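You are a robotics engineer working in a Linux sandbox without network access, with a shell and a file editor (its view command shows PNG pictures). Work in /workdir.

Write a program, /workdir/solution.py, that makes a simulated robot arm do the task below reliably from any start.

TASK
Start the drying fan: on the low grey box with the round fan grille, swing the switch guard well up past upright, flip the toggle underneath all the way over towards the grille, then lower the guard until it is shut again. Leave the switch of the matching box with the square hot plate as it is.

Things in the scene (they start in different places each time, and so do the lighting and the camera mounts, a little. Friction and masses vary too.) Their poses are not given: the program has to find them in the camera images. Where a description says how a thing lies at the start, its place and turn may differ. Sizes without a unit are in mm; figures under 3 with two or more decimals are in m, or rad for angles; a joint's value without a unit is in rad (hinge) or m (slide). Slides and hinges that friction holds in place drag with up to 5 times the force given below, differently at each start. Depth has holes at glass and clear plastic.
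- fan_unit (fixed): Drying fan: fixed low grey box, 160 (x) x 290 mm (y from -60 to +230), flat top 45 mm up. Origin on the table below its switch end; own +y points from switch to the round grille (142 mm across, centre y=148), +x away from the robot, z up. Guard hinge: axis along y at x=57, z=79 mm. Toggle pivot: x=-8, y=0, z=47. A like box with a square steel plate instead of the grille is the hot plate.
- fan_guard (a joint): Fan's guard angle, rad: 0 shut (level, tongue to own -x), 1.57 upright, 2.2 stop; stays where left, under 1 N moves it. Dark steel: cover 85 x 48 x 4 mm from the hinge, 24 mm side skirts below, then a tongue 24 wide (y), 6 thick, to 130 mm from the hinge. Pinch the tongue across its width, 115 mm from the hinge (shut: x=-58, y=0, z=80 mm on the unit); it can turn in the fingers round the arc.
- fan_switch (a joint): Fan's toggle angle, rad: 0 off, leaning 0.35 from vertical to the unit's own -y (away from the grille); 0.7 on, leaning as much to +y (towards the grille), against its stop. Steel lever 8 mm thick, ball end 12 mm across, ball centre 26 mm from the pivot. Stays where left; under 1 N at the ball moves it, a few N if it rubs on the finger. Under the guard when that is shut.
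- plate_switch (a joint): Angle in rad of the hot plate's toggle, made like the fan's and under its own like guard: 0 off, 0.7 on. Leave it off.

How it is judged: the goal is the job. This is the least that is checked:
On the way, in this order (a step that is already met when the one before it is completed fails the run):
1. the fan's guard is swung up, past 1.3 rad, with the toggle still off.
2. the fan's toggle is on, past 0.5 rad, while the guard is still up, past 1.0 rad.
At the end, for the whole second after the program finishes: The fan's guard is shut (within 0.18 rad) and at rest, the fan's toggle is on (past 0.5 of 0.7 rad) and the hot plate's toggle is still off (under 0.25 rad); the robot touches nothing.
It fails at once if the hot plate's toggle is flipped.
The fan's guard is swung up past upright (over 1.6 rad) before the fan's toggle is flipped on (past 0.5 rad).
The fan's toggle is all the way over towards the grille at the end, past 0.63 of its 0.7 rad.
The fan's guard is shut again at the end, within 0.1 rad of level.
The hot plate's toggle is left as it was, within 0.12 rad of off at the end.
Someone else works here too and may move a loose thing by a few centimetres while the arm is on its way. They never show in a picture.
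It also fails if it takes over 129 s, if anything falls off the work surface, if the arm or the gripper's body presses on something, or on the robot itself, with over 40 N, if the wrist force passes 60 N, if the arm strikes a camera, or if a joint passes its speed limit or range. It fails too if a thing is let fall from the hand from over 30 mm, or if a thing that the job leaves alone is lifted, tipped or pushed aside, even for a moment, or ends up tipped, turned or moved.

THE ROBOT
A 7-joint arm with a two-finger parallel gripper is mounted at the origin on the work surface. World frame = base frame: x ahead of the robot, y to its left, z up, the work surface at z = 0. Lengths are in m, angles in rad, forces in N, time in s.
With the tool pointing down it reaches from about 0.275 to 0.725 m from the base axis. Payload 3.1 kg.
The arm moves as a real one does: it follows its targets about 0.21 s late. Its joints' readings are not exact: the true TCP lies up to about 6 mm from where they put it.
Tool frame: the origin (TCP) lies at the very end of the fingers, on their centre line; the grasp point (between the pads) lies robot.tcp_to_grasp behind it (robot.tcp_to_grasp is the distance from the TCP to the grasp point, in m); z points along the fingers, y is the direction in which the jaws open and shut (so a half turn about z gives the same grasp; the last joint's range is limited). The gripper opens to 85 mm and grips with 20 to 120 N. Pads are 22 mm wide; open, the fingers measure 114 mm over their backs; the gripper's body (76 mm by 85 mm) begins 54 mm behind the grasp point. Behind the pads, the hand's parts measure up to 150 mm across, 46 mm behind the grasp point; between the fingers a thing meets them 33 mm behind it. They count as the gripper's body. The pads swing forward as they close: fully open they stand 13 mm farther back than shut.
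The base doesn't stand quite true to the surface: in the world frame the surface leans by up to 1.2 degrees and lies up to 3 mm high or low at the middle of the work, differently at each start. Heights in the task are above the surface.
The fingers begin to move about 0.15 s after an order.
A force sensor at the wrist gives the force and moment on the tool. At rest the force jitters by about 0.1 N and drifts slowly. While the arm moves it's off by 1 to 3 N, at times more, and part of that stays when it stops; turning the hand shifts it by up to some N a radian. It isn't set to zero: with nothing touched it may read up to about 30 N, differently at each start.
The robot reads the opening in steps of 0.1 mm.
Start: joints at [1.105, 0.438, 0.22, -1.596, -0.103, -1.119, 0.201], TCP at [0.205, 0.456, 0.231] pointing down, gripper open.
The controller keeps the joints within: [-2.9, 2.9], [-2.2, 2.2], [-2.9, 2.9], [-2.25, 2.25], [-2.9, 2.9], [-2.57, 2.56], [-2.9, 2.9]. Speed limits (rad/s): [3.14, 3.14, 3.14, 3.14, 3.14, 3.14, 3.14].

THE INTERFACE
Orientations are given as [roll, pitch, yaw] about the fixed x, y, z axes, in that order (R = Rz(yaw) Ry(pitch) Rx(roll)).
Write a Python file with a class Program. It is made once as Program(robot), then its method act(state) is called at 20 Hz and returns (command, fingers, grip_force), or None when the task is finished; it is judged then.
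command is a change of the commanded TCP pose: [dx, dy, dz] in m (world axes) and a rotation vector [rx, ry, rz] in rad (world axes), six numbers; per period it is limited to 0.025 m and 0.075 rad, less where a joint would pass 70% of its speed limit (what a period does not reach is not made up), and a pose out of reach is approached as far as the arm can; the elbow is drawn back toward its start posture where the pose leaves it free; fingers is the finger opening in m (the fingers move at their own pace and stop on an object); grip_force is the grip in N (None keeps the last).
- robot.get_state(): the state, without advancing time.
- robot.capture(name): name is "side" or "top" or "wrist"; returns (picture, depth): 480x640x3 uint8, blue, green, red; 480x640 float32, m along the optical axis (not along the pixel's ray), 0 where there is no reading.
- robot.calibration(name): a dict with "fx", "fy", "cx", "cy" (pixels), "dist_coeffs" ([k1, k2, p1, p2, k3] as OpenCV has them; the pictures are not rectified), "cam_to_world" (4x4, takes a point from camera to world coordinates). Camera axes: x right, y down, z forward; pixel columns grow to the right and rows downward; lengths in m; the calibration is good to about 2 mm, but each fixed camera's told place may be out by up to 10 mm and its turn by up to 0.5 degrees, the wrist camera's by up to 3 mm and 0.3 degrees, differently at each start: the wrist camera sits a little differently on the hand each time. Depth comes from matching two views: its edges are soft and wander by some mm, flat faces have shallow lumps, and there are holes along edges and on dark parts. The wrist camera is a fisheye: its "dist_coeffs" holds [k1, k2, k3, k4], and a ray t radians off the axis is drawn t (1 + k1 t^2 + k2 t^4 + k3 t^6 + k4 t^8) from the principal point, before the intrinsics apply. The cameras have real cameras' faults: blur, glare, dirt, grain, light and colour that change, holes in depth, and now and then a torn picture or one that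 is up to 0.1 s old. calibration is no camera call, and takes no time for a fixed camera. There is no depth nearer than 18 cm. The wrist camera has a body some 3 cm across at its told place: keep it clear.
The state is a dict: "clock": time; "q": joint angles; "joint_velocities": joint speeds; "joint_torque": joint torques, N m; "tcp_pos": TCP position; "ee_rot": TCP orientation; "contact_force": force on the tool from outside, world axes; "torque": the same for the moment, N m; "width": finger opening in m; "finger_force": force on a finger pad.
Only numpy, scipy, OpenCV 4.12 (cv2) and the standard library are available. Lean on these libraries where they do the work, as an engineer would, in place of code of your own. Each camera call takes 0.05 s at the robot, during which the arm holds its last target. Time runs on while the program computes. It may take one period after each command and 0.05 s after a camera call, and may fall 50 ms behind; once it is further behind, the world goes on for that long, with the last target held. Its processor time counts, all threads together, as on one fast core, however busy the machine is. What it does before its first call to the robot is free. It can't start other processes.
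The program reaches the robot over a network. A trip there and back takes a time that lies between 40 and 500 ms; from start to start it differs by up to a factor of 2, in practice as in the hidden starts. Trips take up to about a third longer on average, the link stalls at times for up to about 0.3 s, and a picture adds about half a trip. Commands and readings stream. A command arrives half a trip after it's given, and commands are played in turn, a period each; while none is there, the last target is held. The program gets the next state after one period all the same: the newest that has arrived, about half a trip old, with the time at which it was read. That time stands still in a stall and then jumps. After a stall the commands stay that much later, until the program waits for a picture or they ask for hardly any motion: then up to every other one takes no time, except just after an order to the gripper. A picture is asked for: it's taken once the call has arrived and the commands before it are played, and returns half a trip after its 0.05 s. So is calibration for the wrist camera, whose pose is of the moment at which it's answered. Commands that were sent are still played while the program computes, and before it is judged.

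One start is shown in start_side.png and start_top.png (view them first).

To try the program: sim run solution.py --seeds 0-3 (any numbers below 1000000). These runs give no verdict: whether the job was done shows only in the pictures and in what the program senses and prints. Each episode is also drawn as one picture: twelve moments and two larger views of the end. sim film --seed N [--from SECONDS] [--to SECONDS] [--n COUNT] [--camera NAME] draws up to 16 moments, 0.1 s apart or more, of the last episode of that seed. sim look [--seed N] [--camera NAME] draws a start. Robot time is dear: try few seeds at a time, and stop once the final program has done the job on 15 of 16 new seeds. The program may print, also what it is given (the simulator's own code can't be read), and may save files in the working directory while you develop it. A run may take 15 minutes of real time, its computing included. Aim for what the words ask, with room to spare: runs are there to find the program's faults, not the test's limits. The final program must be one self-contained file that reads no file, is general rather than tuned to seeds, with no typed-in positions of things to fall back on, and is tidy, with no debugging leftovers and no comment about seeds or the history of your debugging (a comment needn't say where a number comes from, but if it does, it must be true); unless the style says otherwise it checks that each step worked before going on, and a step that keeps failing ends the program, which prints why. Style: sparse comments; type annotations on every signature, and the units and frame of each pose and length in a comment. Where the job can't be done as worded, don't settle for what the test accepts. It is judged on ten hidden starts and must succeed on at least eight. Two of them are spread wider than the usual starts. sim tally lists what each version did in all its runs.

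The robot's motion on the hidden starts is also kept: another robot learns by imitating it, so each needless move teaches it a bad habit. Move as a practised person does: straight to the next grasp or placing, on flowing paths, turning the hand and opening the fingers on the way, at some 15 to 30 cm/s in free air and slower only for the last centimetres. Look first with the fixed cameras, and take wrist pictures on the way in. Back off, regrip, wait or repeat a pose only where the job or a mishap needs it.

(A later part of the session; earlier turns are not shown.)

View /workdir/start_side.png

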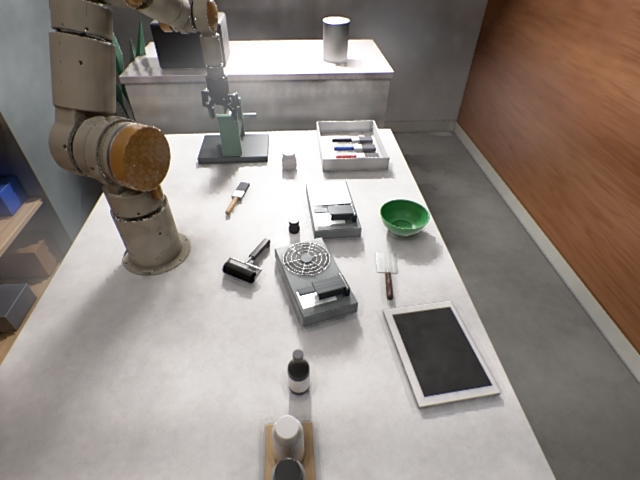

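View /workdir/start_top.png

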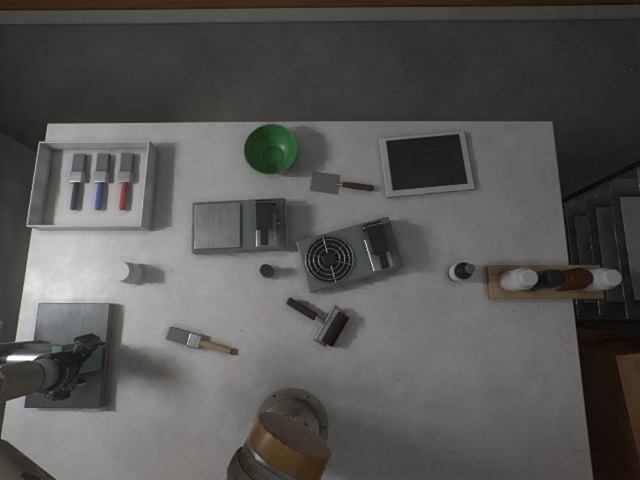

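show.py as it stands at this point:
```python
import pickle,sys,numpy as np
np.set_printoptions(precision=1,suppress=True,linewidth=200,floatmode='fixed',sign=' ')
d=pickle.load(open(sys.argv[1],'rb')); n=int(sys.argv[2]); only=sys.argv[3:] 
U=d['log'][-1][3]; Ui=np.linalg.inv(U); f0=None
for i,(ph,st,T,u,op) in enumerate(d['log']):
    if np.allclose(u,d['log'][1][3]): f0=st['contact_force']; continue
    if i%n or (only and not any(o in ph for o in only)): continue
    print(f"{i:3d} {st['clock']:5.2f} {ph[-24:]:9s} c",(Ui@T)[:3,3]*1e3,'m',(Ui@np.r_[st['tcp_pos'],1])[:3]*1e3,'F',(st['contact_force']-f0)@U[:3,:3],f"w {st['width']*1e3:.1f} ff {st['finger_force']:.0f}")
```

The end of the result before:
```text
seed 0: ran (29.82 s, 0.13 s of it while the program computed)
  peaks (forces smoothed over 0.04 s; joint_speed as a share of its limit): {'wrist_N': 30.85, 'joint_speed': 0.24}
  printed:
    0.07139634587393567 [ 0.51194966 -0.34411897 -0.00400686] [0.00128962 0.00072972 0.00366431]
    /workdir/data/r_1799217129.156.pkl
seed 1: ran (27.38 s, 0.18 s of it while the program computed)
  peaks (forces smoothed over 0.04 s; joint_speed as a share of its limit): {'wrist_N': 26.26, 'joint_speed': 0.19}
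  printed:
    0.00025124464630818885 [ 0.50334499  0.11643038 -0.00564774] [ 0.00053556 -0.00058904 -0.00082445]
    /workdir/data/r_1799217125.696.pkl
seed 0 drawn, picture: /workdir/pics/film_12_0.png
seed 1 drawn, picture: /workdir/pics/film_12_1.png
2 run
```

```bash
cd /workdir; python3 show.py data/r_1799217129.156.pkl 3; echo;  python3 show.py data/r_1799217125.696.pkl 4
```

View /workdir/pics/film_12_0.png

```text
 72  4.28 down      c [-58.6  -2.3 161.6] m [-77.7  52.7 177.5] F [ 0.0  0.2  0.0] w 46.1 ff 0
 75  5.75 down      c [-58.3  -2.2 156.6] m [-58.5  -2.3 161.8] F [-0.3  0.0 -0.7] w 46.1 ff 0
 78  5.89 down      c [-57.6  -1.8 140.4] m [-58.5  -2.4 161.8] F [-0.5  0.0 -0.7] w 46.1 ff 0
 81  6.06 down      c [-56.7  -1.2 119.2] m [-58.5  -2.4 161.8] F [-0.3  0.1 -0.7] w 46.1 ff 0
 84  6.21 down      c [-55.7  -0.7  98.3] m [-58.5  -2.4 161.8] F [-0.4  0.0 -0.7] w 46.1 ff 0
 87  6.35 down      c [-55.0  -0.3  81.4] m [-58.3  -2.4 161.4] F [-0.4  0.2 -0.2] w 46.1 ff 0
 90  6.51 down      c [-54.6  -0.1  72.2] m [-56.8  -2.7 158.3] F [-1.3 -0.2  0.1] w 46.1 ff 0
 93  6.66 down      c [-54.5  -0.0  69.8] m [-56.2  -2.3 143.5] F [ 0.5  0.6 -0.3] w 46.1 ff 0
 96  6.81 down      c [-54.5   0.0  69.8] m [-56.4  -1.5 121.8] F [-0.0 -0.4 -0.7] w 46.1 ff 0
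 99  6.94 down      c [-54.5   0.0  69.8] m [-55.9  -1.0 103.3] F [-0.4  0.2 -0.4] w 46.1 ff 0
102  7.10 down      c [-54.5   0.0  69.8] m [-55.4  -0.4  85.1] F [-0.3  0.6 -0.5] w 46.1 ff 0
105  7.26 down      c [-54.5   0.0  69.8] m [-54.8  -0.1  74.6] F [-0.5  0.4 -1.2] w 46.1 ff 0
108  7.40 down      c [-54.5   0.0  69.8] m [-54.4  -0.2  71.4] F [-0.3  0.1 -0.5] w 46.1 ff 0
111  7.56 pinch     c [-54.5   0.0  69.8] m [-54.3  -0.2  70.3] F [-0.1  0.3 -0.7] w 46.1 ff 0
114  7.69 pinch     c [-54.5   0.0  69.8] m [-54.8   0.0  69.2] F [-0.2  0.5 -0.6] w 46.1 ff 0
117  7.86 pinch     c [-54.5   0.0  69.8] m [-55.3   0.2  68.1] F [-0.1  0.3 -0.5] w 46.1 ff 0
120  8.01 pinch     c [-54.5   0.0  69.8] m [-55.6   0.3  67.7] F [-0.5  0.1 -0.8] w 46.1 ff 0
123  8.16 pinch     c [-54.5   0.0  69.8] m [-54.8  -0.0  69.2] F [-0.4  0.2 -0.6] w 46.1 ff 0
126  8.31 pinch     c [-54.5   0.0  69.8] m [-54.5  -0.0  69.7] F [-0.5  0.0 -0.7] w 35.2 ff 0
129  8.46 pinch     c [-54.5   0.0  69.8] m [-54.8   1.8  69.3] F [-0.1  7.4 -1.5] w 23.5 ff 28
132  8.61 pinch     c [-54.5   0.0  69.8] m [-54.7   1.9  69.3] F [-1.6  6.4  0.6] w 23.5 ff 29
135  8.74 pinch     c [-54.5   0.0  69.8] m [-54.8   1.9  69.3] F [-1.4  6.1 -0.2] w 23.5 ff 29
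138  8.91 swing     c [-54.4   0.0  70.2] m [-54.7   1.9  69.3] F [-1.3  6.4 -0.0] w 23.5 ff 29
141  9.06 swing     c [-53.7   0.0  76.4] m [-54.7   1.9  69.3] F [-1.4  6.5 -0.2] w 23.5 ff 29
144  9.18 swing     c [-50.4   0.0  92.0] m [-54.7   1.9  69.3] F [-1.5  6.5 -0.1] w 23.5 ff 29
147  9.35 swing     c [-42.5   0.0 112.2] m [-54.7   1.9  69.3] F [-1.3  6.5 -0.2] w 23.5 ff 29
150  9.45 swing     c [-30.6   0.0 131.0] m [-54.7   1.9  69.3] F [-1.3  6.5 -0.2] w 23.5 ff 29
153  9.66 swing     c [-15.4   0.0 147.1] m [-54.7   1.9  69.9] F [-2.0  6.0 -2.5] w 23.5 ff 28
156  9.81 swing     c [   2.7    0.0  160.1] m [-54.2   2.0  75.0] F [ 1.8  4.3 -6.0] w 23.5 ff 28
159  9.95 swing     c [  22.9    0.0  169.3] m [-52.0   2.1  87.8] F [ 1.8  4.5 -6.6] w 23.5 ff 28
162 10.11 swing     c [  44.4    0.0  174.5] m [-45.8   2.2 107.0] F [-2.3  5.2 -5.3] w 23.5 ff 29
165 10.26 swing     c [  66.6    0.0  175.5] m [-36.3   2.2 124.9] F [-8.8  6.5 -2.6] w 23.5 ff 30
168 10.40 swing     c [  87.5    0.0  172.5] m [-24.2   2.2 140.0] F [-14.7   8.6   4.3] w 23.5 ff 31
171 10.54 swing     c [ 102.1    0.0  168.0] m [ -4.2   2.2 157.0] F [-3.1  7.1 -3.4] w 23.5 ff 31
174 10.70 swing     c [108.5  -0.0 165.3] m [  16.8    2.1  168.6] F [-6.7  7.6  2.2] w 23.5 ff 32
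177 10.83 swing     c [ 109.5    0.0  164.8] m [  36.1    2.0  174.7] F [-7.6  7.5  3.7] w 23.5 ff 32
180 10.99 swing     c [ 109.5    0.0  164.8] m [  59.9    1.9  177.5] F [-6.5  7.9  5.3] w 23.5 ff 33
183 11.15 swing     c [ 109.5    0.0  164.8] m [  82.3    1.7  175.5] F [-5.4  9.2  6.5] w 23.5 ff 33
186 11.31 swing     c [ 109.5    0.0  164.8] m [  98.5    1.5  171.3] F [-3.6  9.6  7.8] w 23.5 ff 33
189 11.45 swing     c [ 109.5    0.0  164.8] m [ 105.8    1.5  168.5] F [-3.4  8.9  6.6] w 23.5 ff 33
192 11.61 swing     c [ 109.5    0.0  164.8] m [ 108.3    1.6  167.5] F [-4.4  6.4  5.4] w 23.5 ff 33
195 11.76 release   c [ 109.5    0.0  164.8] m [ 108.6    1.7  167.3] F [-4.9  5.9  4.4] w 23.5 ff 33
198 11.89 release   c [ 109.5    0.0  164.8] m [ 108.9    1.6  167.2] F [-4.9  6.0  3.0] w 23.5 ff 33
201 12.06 release   c [ 109.5    0.0  164.8] m [ 109.3    1.6  167.1] F [-6.1  6.7  1.4] w 23.5 ff 32
204 12.20 over      c [107.7  -0.0 167.8] m [ 109.6    1.6  167.0] F [-6.5  7.0  0.1] w 23.5 ff 32
207 12.35 over      c [  97.0    0.0  182.0] m [ 109.8    1.6  166.9] F [-6.1  7.2  1.4] w 23.5 ff 32
210 12.49 over      c [  76.1    0.0  194.7] m [110.6  -1.5 167.7] F [ 0.1  0.2  0.3] w 39.2 ff 0
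213 12.65 over      c [  50.2    0.0  194.3] m [110.7  -0.8 167.2] F [-0.1  0.4 -0.2] w 46.1 ff 0
216 12.79 over      c [ 23.0  -0.0 181.8] m [110.4  -0.4 166.6] F [-0.3  0.5 -0.4] w 46.1 ff 0
219 12.96 over      c [  4.6  -0.0 162.4] m [105.7  -0.1 164.6] F [ 0.1  0.1 -1.5] w 46.1 ff 0
222 13.11 over      c [ -4.3  -0.0 136.9] m [  97.2    1.7  178.3] F [ 0.5  1.1 -0.7] w 46.1 ff 0
225 13.24 over      c [ -8.0  -0.0 109.7] m [  79.5    0.9  191.4] F [-0.5  0.1 -0.4] w 46.1 ff 0
228 13.38 over      c [-9.0  0.0 85.7] m [  57.6    0.8  194.2] F [ 0.2  0.2 -0.3] w 46.1 ff 0
231 13.55 over      c [-8.4  0.0 70.7] m [  28.9    0.6  184.5] F [-1.1  0.6 -0.1] w 46.1 ff 0
234 13.71 over      c [-8.0  0.0 65.4] m [   8.6    0.3  165.9] F [-1.1  0.1 -0.5] w 46.1 ff 0
237 13.86 over      c [-8.0  0.0 65.0] m [ -0.9  -2.9 146.9] F [-0.8  0.1  0.6] w 46.1 ff 0
240 14.00 over      c [-8.0  0.0 65.0] m [ -6.7  -3.7 121.3] F [-0.8  0.5  0.3] w 46.1 ff 0
243 14.16 over      c [-8.0  0.0 65.0] m [-8.8 -2.7 95.6] F [-0.8  0.8 -0.8] w 46.1 ff 0
246 14.31 over      c [-8.0  0.0 65.0] m [-8.5 -1.9 77.5] F [-0.6  0.5 -0.9] w 46.1 ff 0
249 14.43 over      c [-8.0  0.0 65.0] m [-8.2 -0.5 69.5] F [-0.3  0.1 -1.6] w 46.1 ff 0
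252 14.61 over      c [-8.0  0.0 65.0] m [-7.6 -0.2 66.8] F [-0.3 -0.0 -0.5] w 46.1 ff 0
255 14.76 push      c [-8.0  0.8 65.0] m [-7.7 -0.1 66.0] F [-0.3  0.1 -0.8] w 46.1 ff 0
258 14.91 push      c [-8.0  2.0 65.0] m [-7.8 -0.1 65.5] F [-0.4  0.1 -0.8] w 46.1 ff 0
261 15.05 push      c [-8.0  3.2 65.0] m [-7.9 -0.1 65.3] F [-0.3  0.0 -0.6] w 46.1 ff 0
264 15.21 push      c [-8.0  4.4 65.0] m [-8.0 -0.1 65.2] F [-0.4  0.0 -0.7] w 46.1 ff 0
267 15.35 push      c [-8.0  5.6 65.0] m [-8.0 -0.2 65.2] F [-0.4 -0.1 -0.5] w 46.1 ff 0
270 15.50 push      c [-8.0  6.8 65.0] m [-7.8  0.3 65.2] F [-0.2 -0.2 -0.4] w 46.1 ff 0
273 15.65 push      c [-8.0  8.0 65.0] m [-8.2  1.6 64.7] F [ 0.1 -0.1 -0.8] w 46.1 ff 0
276 15.81 push      c [-8.0  9.2 65.0] m [-8.3  2.7 64.4] F [-0.3  0.1 -0.6] w 46.1 ff 0
279 15.95 push      c [-8.0 10.4 65.0] m [-8.4  3.8 64.1] F [-0.4  0.4 -0.6] w 46.1 ff 0
282 16.10 push      c [-8.0 11.6 65.0] m [-8.6  5.4 63.7] F [-0.1  0.3 -0.5] w 46.1 ff 0
285 16.26 push      c [-8.0 12.8 65.0] m [-8.8  6.8 63.3] F [-0.3  0.1 -0.6] w 46.1 ff 0
288 16.40 push      c [-8.0 14.0 65.0] m [-8.5  7.9 64.0] F [-0.7 -0.3 -0.6] w 46.1 ff 0
291 16.56 push      c [-8.0 15.2 65.0] m [-8.1  9.0 64.9] F [-0.3  0.0 -0.8] w 46.1 ff 0
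294 16.70 push      c [-8.0 16.4 65.0] m [-8.0 10.1 65.0] F [-0.6 -0.3 -1.0] w 46.1 ff 0
297 16.85 push      c [-8.0 17.6 65.0] m [-8.0 10.8 65.3] F [-0.7 -1.3  0.3] w 46.1 ff 1
300 17.00 push      c [-8.0 18.8 65.0] m [-7.9 11.7 65.5] F [-0.7 -2.2  1.3] w 46.1 ff 1
303 17.15 push      c [-8.0 20.0 65.0] m [-7.8 13.6 65.3] F [-0.7 -1.6  1.2] w 46.1 ff 1
306 17.31 push      c [-8.0 21.2 65.0] m [-7.8 15.0 65.2] F [-0.6 -1.5  0.6] w 46.1 ff 1
309 17.46 push      c [-8.0 22.4 65.0] m [-7.9 16.2 65.2] F [-0.3 -1.5  0.5] w 46.1 ff 1
312 17.61 push      c [-8.0 23.6 65.0] m [-7.9 17.4 65.2] F [-0.5 -1.1  0.2] w 46.1 ff 1
315 17.73 push      c [-8.0 24.8 65.0] m [-8.0 18.4 65.2] F [-0.6 -1.0  0.1] w 46.1 ff 1
318 17.90 push      c [-8.0 26.0 65.0] m [-8.0 19.7 65.2] F [-0.4 -0.7  0.3] w 46.1 ff 1
321 18.05 push      c [-8.0 27.2 65.0] m [-8.0 20.9 65.1] F [-0.2 -0.9  0.6] w 46.1 ff 1
324 18.20 push      c [-8.0 28.4 65.0] m [-8.0 22.1 65.2] F [-0.4 -1.1  0.0] w 46.1 ff 0
327 18.36 push      c [-8.0 29.6 65.0] m [-8.0 23.4 65.2] F [-0.3 -1.0  0.4] w 46.1 ff 0
330 18.51 push      c [-8.0 30.8 65.0] m [-8.0 24.5 65.2] F [-0.5 -0.8  0.5] w 46.1 ff 0
333 18.63 push      c [-8.0 32.0 65.0] m [-8.0 25.5 65.2] F [-0.4 -0.7 -0.1] w 46.1 ff 0
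336 18.81 push      c [-8.0 33.2 65.0] m [-8.0 27.0 65.1] F [-0.3 -0.4 -0.1] w 46.1 ff 0
339 18.96 push      c [-8.0 34.4 65.0] m [-8.0 28.0 65.1] F [ 0.1 -2.4 -1.3] w 46.1 ff 1
342 19.10 push      c [-8.0 35.6 65.0] m [-8.1 28.2 65.2] F [ 1.2 -5.3 -3.5] w 46.1 ff 3
345 19.26 push      c [-8.0 35.6 65.0] m [-8.1 28.5 65.3] F [ 2.0 -8.9 -6.3] w 46.1 ff 4
348 19.40 push      c [-8.0 35.6 65.0] m [-8.1 28.7 65.3] F [  3.0 -12.4  -8.7] w 46.1 ff 6
351 19.56 push      c [-8.0 35.6 65.0] m [-8.1 28.9 65.4] F [  4.5 -15.5 -11.0] w 46.1 ff 7
354 19.69 push      c [-8.0 35.6 65.0] m [-8.2 29.1 65.4] F [  5.4 -18.5 -13.2] w 46.1 ff 9
357 19.83 push      c [-8.0 35.6 65.0] m [-8.2 29.2 65.4] F [  6.4 -21.4 -15.7] w 46.1 ff 10
360 20.01 back      c [-8.1 34.8 65.5] m [-8.2 29.3 65.5] F [  6.7 -22.3 -16.4] w 46.1 ff 11
363 20.16 back      c [-8.9 25.3 72.8] m [-8.2 29.3 65.4] F [  7.0 -22.2 -16.4] w 46.1 ff 11
366 20.31 back      c [-9.4  9.2 90.5] m [-8.2 29.3 65.5] F [  6.7 -22.2 -16.4] w 46.1 ff 11
369 20.46 back      c [ -7.6  -0.9 113.4] m [-8.2 29.3 65.5] F [  6.9 -22.3 -16.4] w 46.1 ff 11
372 20.61 back      c [ -3.5  -2.7 139.6] m [-8.2 29.3 65.4] F [  6.9 -22.3 -16.4] w 46.1 ff 11
375 20.76 back      c [  6.1  -0.4 164.7] m [-8.3 29.3 65.7] F [  7.1 -22.7 -21.0] w 46.1 ff 11
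378 20.88 back      c [  24.9    0.6  183.3] m [-10.2  28.3  69.2] F [ 1.8 -4.7 -5.0] w 46.1 ff 2
381 21.05 back      c [  51.9    0.3  194.8] m [-9.9 16.4 85.9] F [-0.9 -0.0 -0.9] w 46.1 ff 0
384 21.18 back      c [ 76.9  -0.0 194.5] m [ -8.4   4.0 105.5] F [-0.3 -0.4 -0.7] w 46.1 ff 0
387 21.35 back      c [ 95.7  -0.1 183.2] m [ -4.7  -0.8 132.9] F [-0.6 -0.3 -0.3] w 46.1 ff 0
390 21.51 back      c [105.9  -0.0 170.7] m [   5.2    1.0  159.2] F [-1.4  0.3 -0.9] w 46.1 ff 0
393 21.66 back      c [109.3  -0.0 165.2] m [  22.9    2.7  181.1] F [-1.9  1.0 -1.1] w 46.1 ff 0
396 21.81 back      c [ 109.5    0.0  164.8] m [  48.6    1.7  196.6] F [-0.2  0.6 -0.1] w 46.1 ff 0
399 21.96 back      c [ 109.5    0.0  164.8] m [ 72.3  -0.6 197.9] F [-0.1  1.2  0.1] w 46.1 ff 0
402 22.11 back      c [ 109.5    0.0  164.8] m [ 90.7  -2.3 188.9] F [ 0.3 -0.2 -0.0] w 46.1 ff 0
405 22.25 back      c [ 109.5    0.0  164.8] m [101.5  -2.0 177.1] F [-0.6 -0.4 -0.4] w 46.1 ff 0
408 22.39 back      c [ 109.5    0.0  164.8] m [106.1  -0.5 168.4] F [-0.5  0.6 -1.1] w 46.1 ff 0
411 22.56 back      c [ 109.5    0.0  164.8] m [108.2  -0.3 166.3] F [-0.2  0.0 -0.4] w 46.1 ff 0
414 22.71 pinch2    c [ 109.5    0.0  164.8] m [108.8  -0.0 165.8] F [-0.1  0.3 -0.5] w 46.1 ff 0
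417 22.86 pinch2    c [ 109.5    0.0  164.8] m [ 109.0    0.5  165.3] F [-0.2  0.5 -0.6] w 46.1 ff 0
420 22.99 pinch2    c [ 109.5    0.0  164.8] m [ 109.3    0.8  165.3] F [-0.5  0.3 -0.4] w 46.1 ff 0
423 23.16 pinch2    c [ 109.5    0.0  164.8] m [ 110.2    1.2  165.4] F [-0.6  0.2 -0.3] w 46.1 ff 0
426 23.31 pinch2    c [ 109.5    0.0  164.8] m [ 110.6    1.5  165.5] F [-0.6  0.3 -0.6] w 43.6 ff 0
429 23.46 pinch2    c [ 109.5    0.0  164.8] m [ 111.0    1.9  165.6] F [-1.1  0.8 -1.2] w 23.6 ff 28
432 23.60 shut      c [ 109.4    0.0  164.8] m [ 111.0    1.7  165.6] F [-0.7  3.4  2.5] w 23.6 ff 28
435 23.76 shut      c [ 106.2    0.0  166.3] m [ 111.0    1.6  165.5] F [ 0.0  5.7  6.9] w 23.6 ff 29
438 23.91 shut      c [  94.2    0.0  170.7] m [ 111.1    1.6  165.4] F [ 0.1  5.9  7.5] w 23.6 ff 29
441 24.06 shut      c [  73.9    0.0  174.9] m [ 111.2    1.6  165.4] F [-0.0  6.0  8.1] w 23.6 ff 29
444 24.20 shut      c [  51.6    0.0  175.3] m [ 111.2    1.6  165.4] F [ 0.2  6.1  8.8] w 23.6 ff 29
447 24.34 shut      c [ 29.6  -0.0 171.4] m [ 111.3    1.6  165.4] F [  0.6   6.0  10.7] w 23.6 ff 29
450 24.51 shut      c [   8.9    0.0  163.4] m [ 110.7    1.7  165.6] F [  6.4   3.9  13.8] w 23.6 ff 30
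453 24.64 shut      c [-10.0   0.0 151.5] m [ 103.1    1.9  168.5] F [ 9.3  3.1  9.1] w 23.6 ff 29
456 24.81 shut      c [-26.2   0.0 136.3] m [  83.2    2.0  173.1] F [ 6.5  3.6  8.3] w 23.6 ff 30
459 24.94 shut      c [-39.2   0.0 118.2] m [  64.0    2.0  174.3] F [ 5.6  5.0  7.5] w 23.6 ff 31
462 25.10 shut      c [-48.5  -0.0  98.0] m [  40.8    2.1  171.5] F [ 3.7  5.5  7.9] w 23.6 ff 31
465 25.25 shut      c [-53.3   0.0  78.9] m [  19.6    2.1  164.6] F [ 3.5  5.2  8.9] w 23.6 ff 31
468 25.41 shut      c [-54.7   0.0  66.4] m [ -1.1   2.1 152.9] F [ 0.5  7.5  8.0] w 23.6 ff 32
471 25.56 shut      c [-54.8   0.0  61.9] m [-18.3   2.0 138.1] F [ 0.7  7.8  6.2] w 23.6 ff 32
474 25.71 shut      c [-54.8  -0.0  61.6] m [-30.0   1.8 124.0] F [  3.8  12.2   3.8] w 23.6 ff 30
477 25.86 shut      c [-54.8  -0.0  61.6] m [-41.1   1.5 104.6] F [  1.9  16.9   3.9] w 23.6 ff 29
480 26.00 shut      c [-54.8  -0.0  61.6] m [-47.6   1.5  86.2] F [  0.6  15.5   3.4] w 23.6 ff 28
483 26.15 shut      c [-54.8  -0.0  61.6] m [-50.4   1.5  72.3] F [  1.6  13.6   2.8] w 23.6 ff 27
486 26.30 shut      c [-54.8  -0.0  61.6] m [-51.1   1.5  65.6] F [  1.2  14.0   2.6] w 23.6 ff 27
489 26.45 shut      c [-54.8  -0.0  61.6] m [-51.2   1.4  63.8] F [  0.7  14.5   3.3] w 23.6 ff 27
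492 26.60 leave     c [-54.8  -0.0  61.6] m [-51.2   1.3  63.4] F [  1.1  15.0   3.4] w 23.6 ff 27
495 26.76 leave     c [-54.8  -0.0  61.6] m [-51.3   1.3  63.3] F [  2.3  14.4   3.3] w 23.6 ff 27
498 26.90 leave     c [-54.9   0.0  61.7] m [-51.3   1.4  63.2] F [  3.3  13.8   3.4] w 23.6 ff 27
501 26.92 leave     c [-55.9  -0.0  67.9] m [-51.3   1.4  63.2] F [  3.5  13.9   3.4] w 23.6 ff 27
504 27.20 leave     c [-59.4   0.0  87.9] m [-51.4   1.3  63.1] F [ 6.2  8.0 -1.6] w 24.9 ff 3
507 27.35 leave     c [-63.6   0.0 112.9] m [-54.9  -2.7  62.6] F [-0.6  0.6 -0.7] w 45.4 ff 0
510 27.51 leave     c [-66.7  -0.0 130.9] m [-55.2  -1.2  61.8] F [-0.2  0.8 -0.3] w 46.1 ff 0
513 27.63 leave     c [-68.2   0.0 139.1] m [-54.5  -0.6  61.9] F [-0.6  0.4 -0.4] w 46.1 ff 0
516 27.80 leave     c [-68.4   0.0 140.4] m [-54.2  -0.2  62.0] F [-0.1  0.2 -0.5] w 46.1 ff 0

 48  3.91 down      c [-76.2  13.7 155.4] m [-76.3  13.8 156.1] F [-0.3  0.5 -0.3] w 46.1 ff 0
 52  4.12 down      c [-73.1  11.7 141.9] m [-76.1  14.0 156.7] F [-0.2  0.5 -0.4] w 46.1 ff 0
 56  4.33 down      c [-67.1   7.9 115.6] m [-76.0  14.1 157.1] F [-0.3  0.4 -0.6] w 46.1 ff 0
 60  4.52 down      c [-61.0   4.0  88.9] m [-75.5  14.3 156.1] F [-0.1  0.3 -0.3] w 46.1 ff 0
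 64  4.72 down      c [-56.5   1.1  68.9] m [-71.4  13.6 145.9] F [ 0.1  0.0  0.3] w 46.1 ff 0
 68  4.92 down      c [-54.9   0.0  61.9] m [-66.5   8.8 118.3] F [-0.4  0.2 -0.7] w 46.1 ff 0
 72  5.12 down      c [-54.8  -0.0  61.6] m [-60.7   4.9  92.2] F [ 0.3 -0.1 -0.1] w 46.1 ff 0
 76  5.33 down      c [-54.8  -0.0  61.6] m [-56.6   1.6  72.3] F [-0.6 -0.1 -0.2] w 46.1 ff 0
 80  5.53 down      c [-54.8  -0.0  61.6] m [-54.8   0.6  64.5] F [ 0.1  0.1 -0.2] w 46.1 ff 0
 84  5.72 down      c [-54.8  -0.0  61.6] m [-54.4   0.7  63.3] F [-0.4  0.1 -0.3] w 46.1 ff 0
 88  5.92 pinch     c [-54.8  -0.0  61.6] m [-54.4   0.6  62.9] F [-0.3 -0.1 -0.2] w 46.1 ff 0
 92  6.12 pinch     c [-54.8  -0.0  61.6] m [-54.5   0.4  62.6] F [-0.3  0.2 -0.1] w 46.1 ff 0
 96  6.31 pinch     c [-54.8  -0.0  61.6] m [-54.6   0.2  62.3] F [-0.3  0.1 -0.1] w 46.1 ff 0
100  6.53 pinch     c [-54.8  -0.0  61.6] m [-54.8   0.0  62.0] F [-0.1 -0.0 -0.3] w 26.4 ff 0
104  6.72 pinch     c [-54.8  -0.0  61.6] m [-54.9  -0.4  61.9] F [-0.4 -1.6  2.6] w 23.5 ff 29
108  6.91 pinch     c [-54.8  -0.0  61.6] m [-54.9  -0.4  61.7] F [-1.5 -1.8  6.3] w 23.5 ff 30
112  7.12 pinch     c [-54.8  -0.0  61.6] m [-54.9  -0.4  61.6] F [-2.6 -1.6  9.3] w 23.5 ff 30
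116  7.32 swing     c [-54.7  -0.0  65.2] m [-54.8  -0.4  61.5] F [-3.2 -1.6 12.1] w 23.5 ff 30
120  7.52 swing     c [-52.4   0.0  84.1] m [-54.9  -0.4  61.5] F [-3.5 -1.6 12.2] w 23.5 ff 30
124  7.71 swing     c [-42.9  -0.0 111.7] m [-54.8  -0.4  61.6] F [-2.4 -1.6  9.6] w 23.5 ff 30
128  7.92 swing     c [-26.4  -0.0 136.3] m [-54.8  -0.4  64.7] F [ 3.6 -2.8 -5.0] w 23.5 ff 28
132  8.12 swing     c [ -4.2  -0.0 155.9] m [-53.3  -0.6  82.3] F [ 5.2  0.5 -6.3] w 23.5 ff 28
136  8.32 swing     c [ 22.2  -0.0 169.1] m [-45.8  -0.7 108.2] F [-2.5  1.0 -5.4] w 23.5 ff 29
140  8.52 swing     c [ 51.2  -0.0 175.2] m [-32.9  -0.8 130.8] F [-11.8   1.3   0.7] w 23.5 ff 31
144  8.71 swing     c [ 80.4  -0.0 173.8] m [-14.3  -0.8 149.9] F [-21.6   0.5  14.2] w 23.5 ff 34
148  8.92 swing     c [101.5  -0.0 167.9] m [ 16.3  -0.8 168.4] F [-6.6 -2.2 -3.2] w 23.5 ff 32
152  9.12 swing     c [108.6  -0.0 164.9] m [ 45.3  -0.9 176.3] F [-8.3 -3.3  7.8] w 23.5 ff 34
156  9.32 swing     c [108.9  -0.0 164.7] m [ 76.2  -1.0 176.3] F [-6.0 -3.4  9.7] w 23.5 ff 35
160  9.52 swing     c [108.9  -0.0 164.7] m [ 97.0  -1.2 171.5] F [-4.2 -2.4  9.7] w 23.5 ff 35
164  9.72 swing     c [108.9  -0.0 164.7] m [105.9  -1.2 168.1] F [-3.4 -2.2  9.0] w 23.5 ff 35
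168  9.92 swing     c [108.9  -0.0 164.7] m [107.4  -1.1 167.5] F [-4.4 -2.9  7.4] w 23.5 ff 35
172 10.12 release   c [108.9  -0.0 164.7] m [108.1  -1.1 167.2] F [-4.6 -3.7  6.6] w 23.5 ff 35
176 10.32 release   c [108.9  -0.0 164.7] m [108.7  -1.1 167.0] F [-4.9 -4.8  5.3] w 23.5 ff 34
180 10.52 over      c [108.4  -0.0 165.6] m [109.2  -1.1 166.7] F [-3.9 -4.6  7.6] w 23.5 ff 35
184 10.72 over      c [ 96.6  -0.0 182.0] m [ 109.2    1.0  165.8] F [ 0.2  0.4 -0.0] w 43.0 ff 0
188 10.91 over      c [ 67.7  -0.0 196.2] m [ 109.4    0.6  165.3] F [ 0.3  0.3  0.1] w 46.1 ff 0
192 11.12 over      c [  31.1    0.0  186.7] m [ 107.5    0.1  166.3] F [ 0.2  0.3 -1.1] w 46.1 ff 0
196 11.32 over      c [   4.5    0.0  162.3] m [ 98.1  -3.1 183.0] F [ 0.4  0.2 -0.1] w 46.1 ff 0
200 11.52 over      c [ -5.9  -0.0 127.7] m [ 69.9  -1.4 195.9] F [ 0.3 -0.7  0.1] w 46.1 ff 0
204 11.72 over      c [-8.9 -0.0 92.9] m [ 35.9  -0.4 189.5] F [ 0.1 -0.8  0.5] w 46.1 ff 0
208 11.93 over      c [-8.4  0.0 70.7] m [   8.3    0.2  167.1] F [-0.6 -0.0 -0.2] w 46.1 ff 0
212 12.12 over      c [-8.0  0.0 65.0] m [ -3.1   1.7 137.9] F [-0.1  0.8 -0.6] w 46.1 ff 0
216 12.32 over      c [-8.0 -0.0 65.0] m [ -7.5   1.5 102.2] F [ 0.5 -0.2 -0.9] w 46.1 ff 0
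220 12.53 over      c [-8.0 -0.0 65.0] m [-7.5  1.5 79.1] F [-0.2  0.2  0.1] w 46.1 ff 0
224 12.72 over      c [-8.0 -0.0 65.0] m [-7.5  0.7 69.1] F [-0.4 -0.2 -0.0] w 46.1 ff 0
228 12.93 over      c [-8.0 -0.0 65.0] m [-7.4  0.3 67.1] F [ 0.1  0.1 -0.0] w 46.1 ff 0
232 13.12 push      c [-8.0  0.8 65.0] m [-7.8 -0.2 66.2] F [ 0.0  0.3 -0.1] w 46.1 ff 0
236 13.32 push      c [-8.0  2.4 65.0] m [-8.7 -0.6 65.6] F [ 0.1  0.4 -0.2] w 46.1 ff 0
240 13.52 push      c [-8.0  4.0 65.0] m [-8.5 -0.3 65.6] F [-0.0  0.4  0.0] w 46.1 ff 0
244 13.72 push      c [-8.0  5.6 65.0] m [-7.6  1.2 66.0] F [-0.4 -0.0 -0.4] w 46.1 ff 0
248 13.92 push      c [-8.0  7.2 65.0] m [-7.0  3.4 66.1] F [-0.3  0.2 -0.3] w 46.1 ff 0
252 14.12 push      c [-8.0  8.8 65.0] m [-7.3  4.7 66.1] F [-0.0  0.2 -0.2] w 46.1 ff 0
256 14.32 push      c [-8.0 10.4 65.0] m [-7.5  6.0 66.1] F [-0.3  0.0 -0.3] w 46.1 ff 0
260 14.53 push      c [-8.0 12.0 65.0] m [-7.6  7.5 66.0] F [-0.4  0.2 -0.4] w 46.1 ff 0
264 14.72 push      c [-8.0 13.6 65.0] m [-7.7  8.7 66.0] F [ 0.1 -1.0  0.1] w 46.1 ff 0
268 14.92 push      c [-8.0 15.2 65.0] m [-7.6 10.2 66.1] F [-0.3 -1.3  1.4] w 46.1 ff 1
272 15.12 push      c [-8.0 16.8 65.0] m [-7.6 12.3 66.1] F [-0.2 -1.5  1.2] w 46.1 ff 1
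276 15.32 push      c [-8.0 18.4 65.0] m [-7.7 13.9 66.0] F [-0.1 -0.8  0.5] w 46.1 ff 1
280 15.53 push      c [-8.0 20.0 65.0] m [-7.7 15.5 66.0] F [-0.2 -0.9  0.7] w 46.1 ff 1
284 15.72 push      c [-8.0 21.6 65.0] m [-7.7 17.1 66.0] F [-0.1 -0.8  0.5] w 46.1 ff 0
288 15.91 push      c [-8.0 23.2 65.0] m [-7.7 18.7 66.0] F [-0.3 -0.6  0.4] w 46.1 ff 0
292 16.12 push      c [-8.0 24.8 65.0] m [-7.7 20.3 66.0] F [-0.3 -0.9  0.4] w 46.1 ff 0
296 16.32 push      c [-8.0 26.4 65.0] m [-7.7 21.6 66.1] F [-0.3 -0.4  0.7] w 46.1 ff 0
300 16.52 push      c [-8.0 28.0 65.0] m [-7.6 23.2 66.1] F [-0.5 -0.7  0.1] w 46.1 ff 0
304 16.71 push      c [-8.0 29.6 65.0] m [-7.6 24.5 66.0] F [-0.4 -0.7 -0.3] w 46.1 ff 0
308 16.93 push      c [-8.0 31.2 65.0] m [-7.7 25.5 66.0] F [ 0.5 -3.0 -1.0] w 46.1 ff 1
312 17.12 push      c [-8.0 32.0 65.0] m [-7.7 25.8 66.0] F [ 1.9 -7.1 -1.4] w 46.1 ff 3
316 17.32 push      c [-8.0 32.0 65.0] m [-7.8 26.0 65.9] F [  3.3 -10.6  -1.0] w 46.1 ff 5
320 17.52 push      c [-8.0 32.0 65.0] m [-7.8 26.2 65.9] F [  4.9 -14.3  -0.7] w 46.1 ff 7
324 17.72 push      c [-8.0 32.0 65.0] m [-7.8 26.3 65.8] F [  5.2 -15.5  -0.7] w 46.1 ff 7
328 17.93 back      c [-8.1 31.2 65.6] m [-7.8 26.3 65.8] F [  5.2 -15.6  -0.7] w 46.1 ff 7
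332 18.12 back      c [-9.2 17.1 78.8] m [-7.8 26.3 65.8] F [  5.4 -15.5  -0.7] w 46.1 ff 7
336 18.32 back      c [ -8.1   0.4 108.6] m [-7.8 26.3 65.8] F [  5.2 -15.5  -0.7] w 46.1 ff 7
340 18.51 back      c [ -2.5  -2.1 144.5] m [-7.8 26.3 65.9] F [  5.9 -15.0  -1.2] w 46.1 ff 7
344 18.72 back      c [  15.2    0.3  175.6] m [-9.2 22.3 77.2] F [ 0.1  0.4 -0.8] w 46.1 ff 0
348 18.91 back      c [  49.6    0.3  194.3] m [ -7.8   4.9 105.4] F [ 1.0 -0.1 -0.0] w 46.1 ff 0
352 19.12 back      c [ 83.0  -0.1 192.1] m [ -3.7  -1.1 141.1] F [-0.5 -1.0 -1.0] w 46.1 ff 0
356 19.32 back      c [102.8  -0.1 174.5] m [  13.5    1.3  171.6] F [-0.2 -0.7  0.2] w 46.1 ff 0
360 19.52 back      c [108.7  -0.0 165.1] m [  46.0    3.4  194.4] F [-0.1 -0.4  0.1] w 46.1 ff 0
364 19.72 back      c [108.9  -0.0 164.7] m [  76.9    2.7  193.5] F [-0.3 -0.2  0.5] w 46.1 ff 0
368 19.92 back      c [108.9  -0.0 164.7] m [  96.8    0.7  177.8] F [ 0.3 -0.1 -0.1] w 46.1 ff 0
372 20.12 back      c [108.9  -0.0 164.7] m [ 105.5    0.0  167.5] F [-0.2  0.4 -0.5] w 46.1 ff 0
376 20.32 back      c [108.9  -0.0 164.7] m [ 108.4    0.4  166.6] F [-0.2  0.1 -0.4] w 46.1 ff 0
380 20.52 pinch2    c [108.9  -0.0 164.7] m [ 109.4    0.6  166.4] F [-0.0  0.2 -0.2] w 46.1 ff 0
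384 20.72 pinch2    c [108.9  -0.0 164.7] m [ 110.1    0.8  166.4] F [-0.0 -0.2 -0.1] w 46.1 ff 0
388 20.93 pinch2    c [108.9  -0.0 164.7] m [ 110.6    1.0  166.3] F [ 0.1 -0.1  0.0] w 46.1 ff 0
392 21.12 pinch2    c [108.9  -0.0 164.7] m [ 109.4    0.2  165.1] F [-0.2 -2.1  5.0] w 26.6 ff 3
396 21.32 pinch2    c [108.9  -0.0 164.7] m [109.9  -1.1 165.1] F [ 0.0 -4.8  7.9] w 23.6 ff 29
400 21.52 shut      c [108.5  -0.0 164.9] m [110.0  -1.1 165.0] F [-0.4 -4.7  9.7] w 23.6 ff 29
404 21.72 shut      c [ 98.8  -0.0 168.9] m [110.1  -1.1 164.9] F [-0.1 -4.8 11.8] w 23.6 ff 30
408 21.92 shut      c [ 73.4  -0.0 174.8] m [110.3  -1.1 164.8] F [-0.1 -4.6 13.8] w 23.6 ff 30
412 22.12 shut      c [ 43.8  -0.0 174.4] m [109.9  -1.1 165.1] F [ 3.3 -3.9  8.9] w 23.6 ff 29
416 22.32 shut      c [ 15.3  -0.0 166.5] m [102.4  -1.3 168.2] F [ 7.5  0.0  0.5] w 23.6 ff 28
420 22.52 shut      c [-10.2  -0.0 151.5] m [ 80.4  -1.2 173.8] F [ 6.3 -0.8  1.0] w 23.6 ff 29
424 22.72 shut      c [-31.1  -0.0 130.5] m [ 52.0  -1.0 174.6] F [ 5.8 -2.4  2.5] w 23.6 ff 29
428 22.93 shut      c [-45.9  -0.0 104.9] m [ 22.7  -0.9 167.7] F [ 4.1 -2.3  7.1] w 23.6 ff 30
432 23.12 shut      c [-53.4  -0.0  78.9] m [ -3.3  -0.7 153.4] F [ 0.5 -3.4  8.2] w 23.6 ff 30
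436 23.32 shut      c [-54.8  -0.0  64.1] m [-22.1  -0.4 136.9] F [ 8.7 -6.6  0.3] w 23.6 ff 29
440 23.52 shut      c [-54.8  -0.0  61.6] m [-39.8  -0.2 111.3] F [ 2.0 -7.1  4.0] w 23.6 ff 28
444 23.73 shut      c [-54.8  -0.0  61.6] m [-49.4  -0.2  84.5] F [-1.1 -6.9  3.7] w 23.6 ff 27
448 23.92 shut      c [-54.8  -0.0  61.6] m [-51.8  -0.2  69.6] F [-0.6 -6.2  3.8] w 23.6 ff 26
452 24.12 shut      c [-54.8  -0.0  61.6] m [-52.1  -0.3  65.1] F [-2.5 -5.3  4.0] w 23.6 ff 26
456 24.32 shut      c [-54.8  -0.0  61.6] m [-52.2  -0.3  64.4] F [ 1.2 -4.5  4.2] w 23.6 ff 26
460 24.52 leave     c [-54.8  -0.0  61.6] m [-52.3  -0.3  63.9] F [ 9.0 -3.7  3.7] w 23.6 ff 26
464 24.73 leave     c [-54.8  -0.0  61.6] m [-52.2  -0.3  63.9] F [ 8.1 -4.3  3.9] w 23.6 ff 26
468 24.92 leave     c [-55.9  -0.0  67.9] m [-53.3  -0.1  63.3] F [-0.5  0.6 -0.3] w 27.1 ff 0
472 25.12 leave     c [-60.8   0.0  96.6] m [-54.1   1.0  62.7] F [ 0.1  0.2 -0.2] w 46.1 ff 0
476 25.32 leave     c [-65.9  -0.0 126.0] m [-54.3   0.9  62.7] F [ 0.2  0.2 -0.1] w 46.1 ff 0
480 25.52 leave     c [-68.2  -0.0 139.1] m [-58.0  -1.8  67.1] F [ 0.0 -0.2 -1.7] w 46.1 ff 0
484 25.71 leave     c [-68.4  -0.0 140.4] m [-59.3  -2.6  93.7] F [ 0.8 -0.8 -0.5] w 46.1 ff 0
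```

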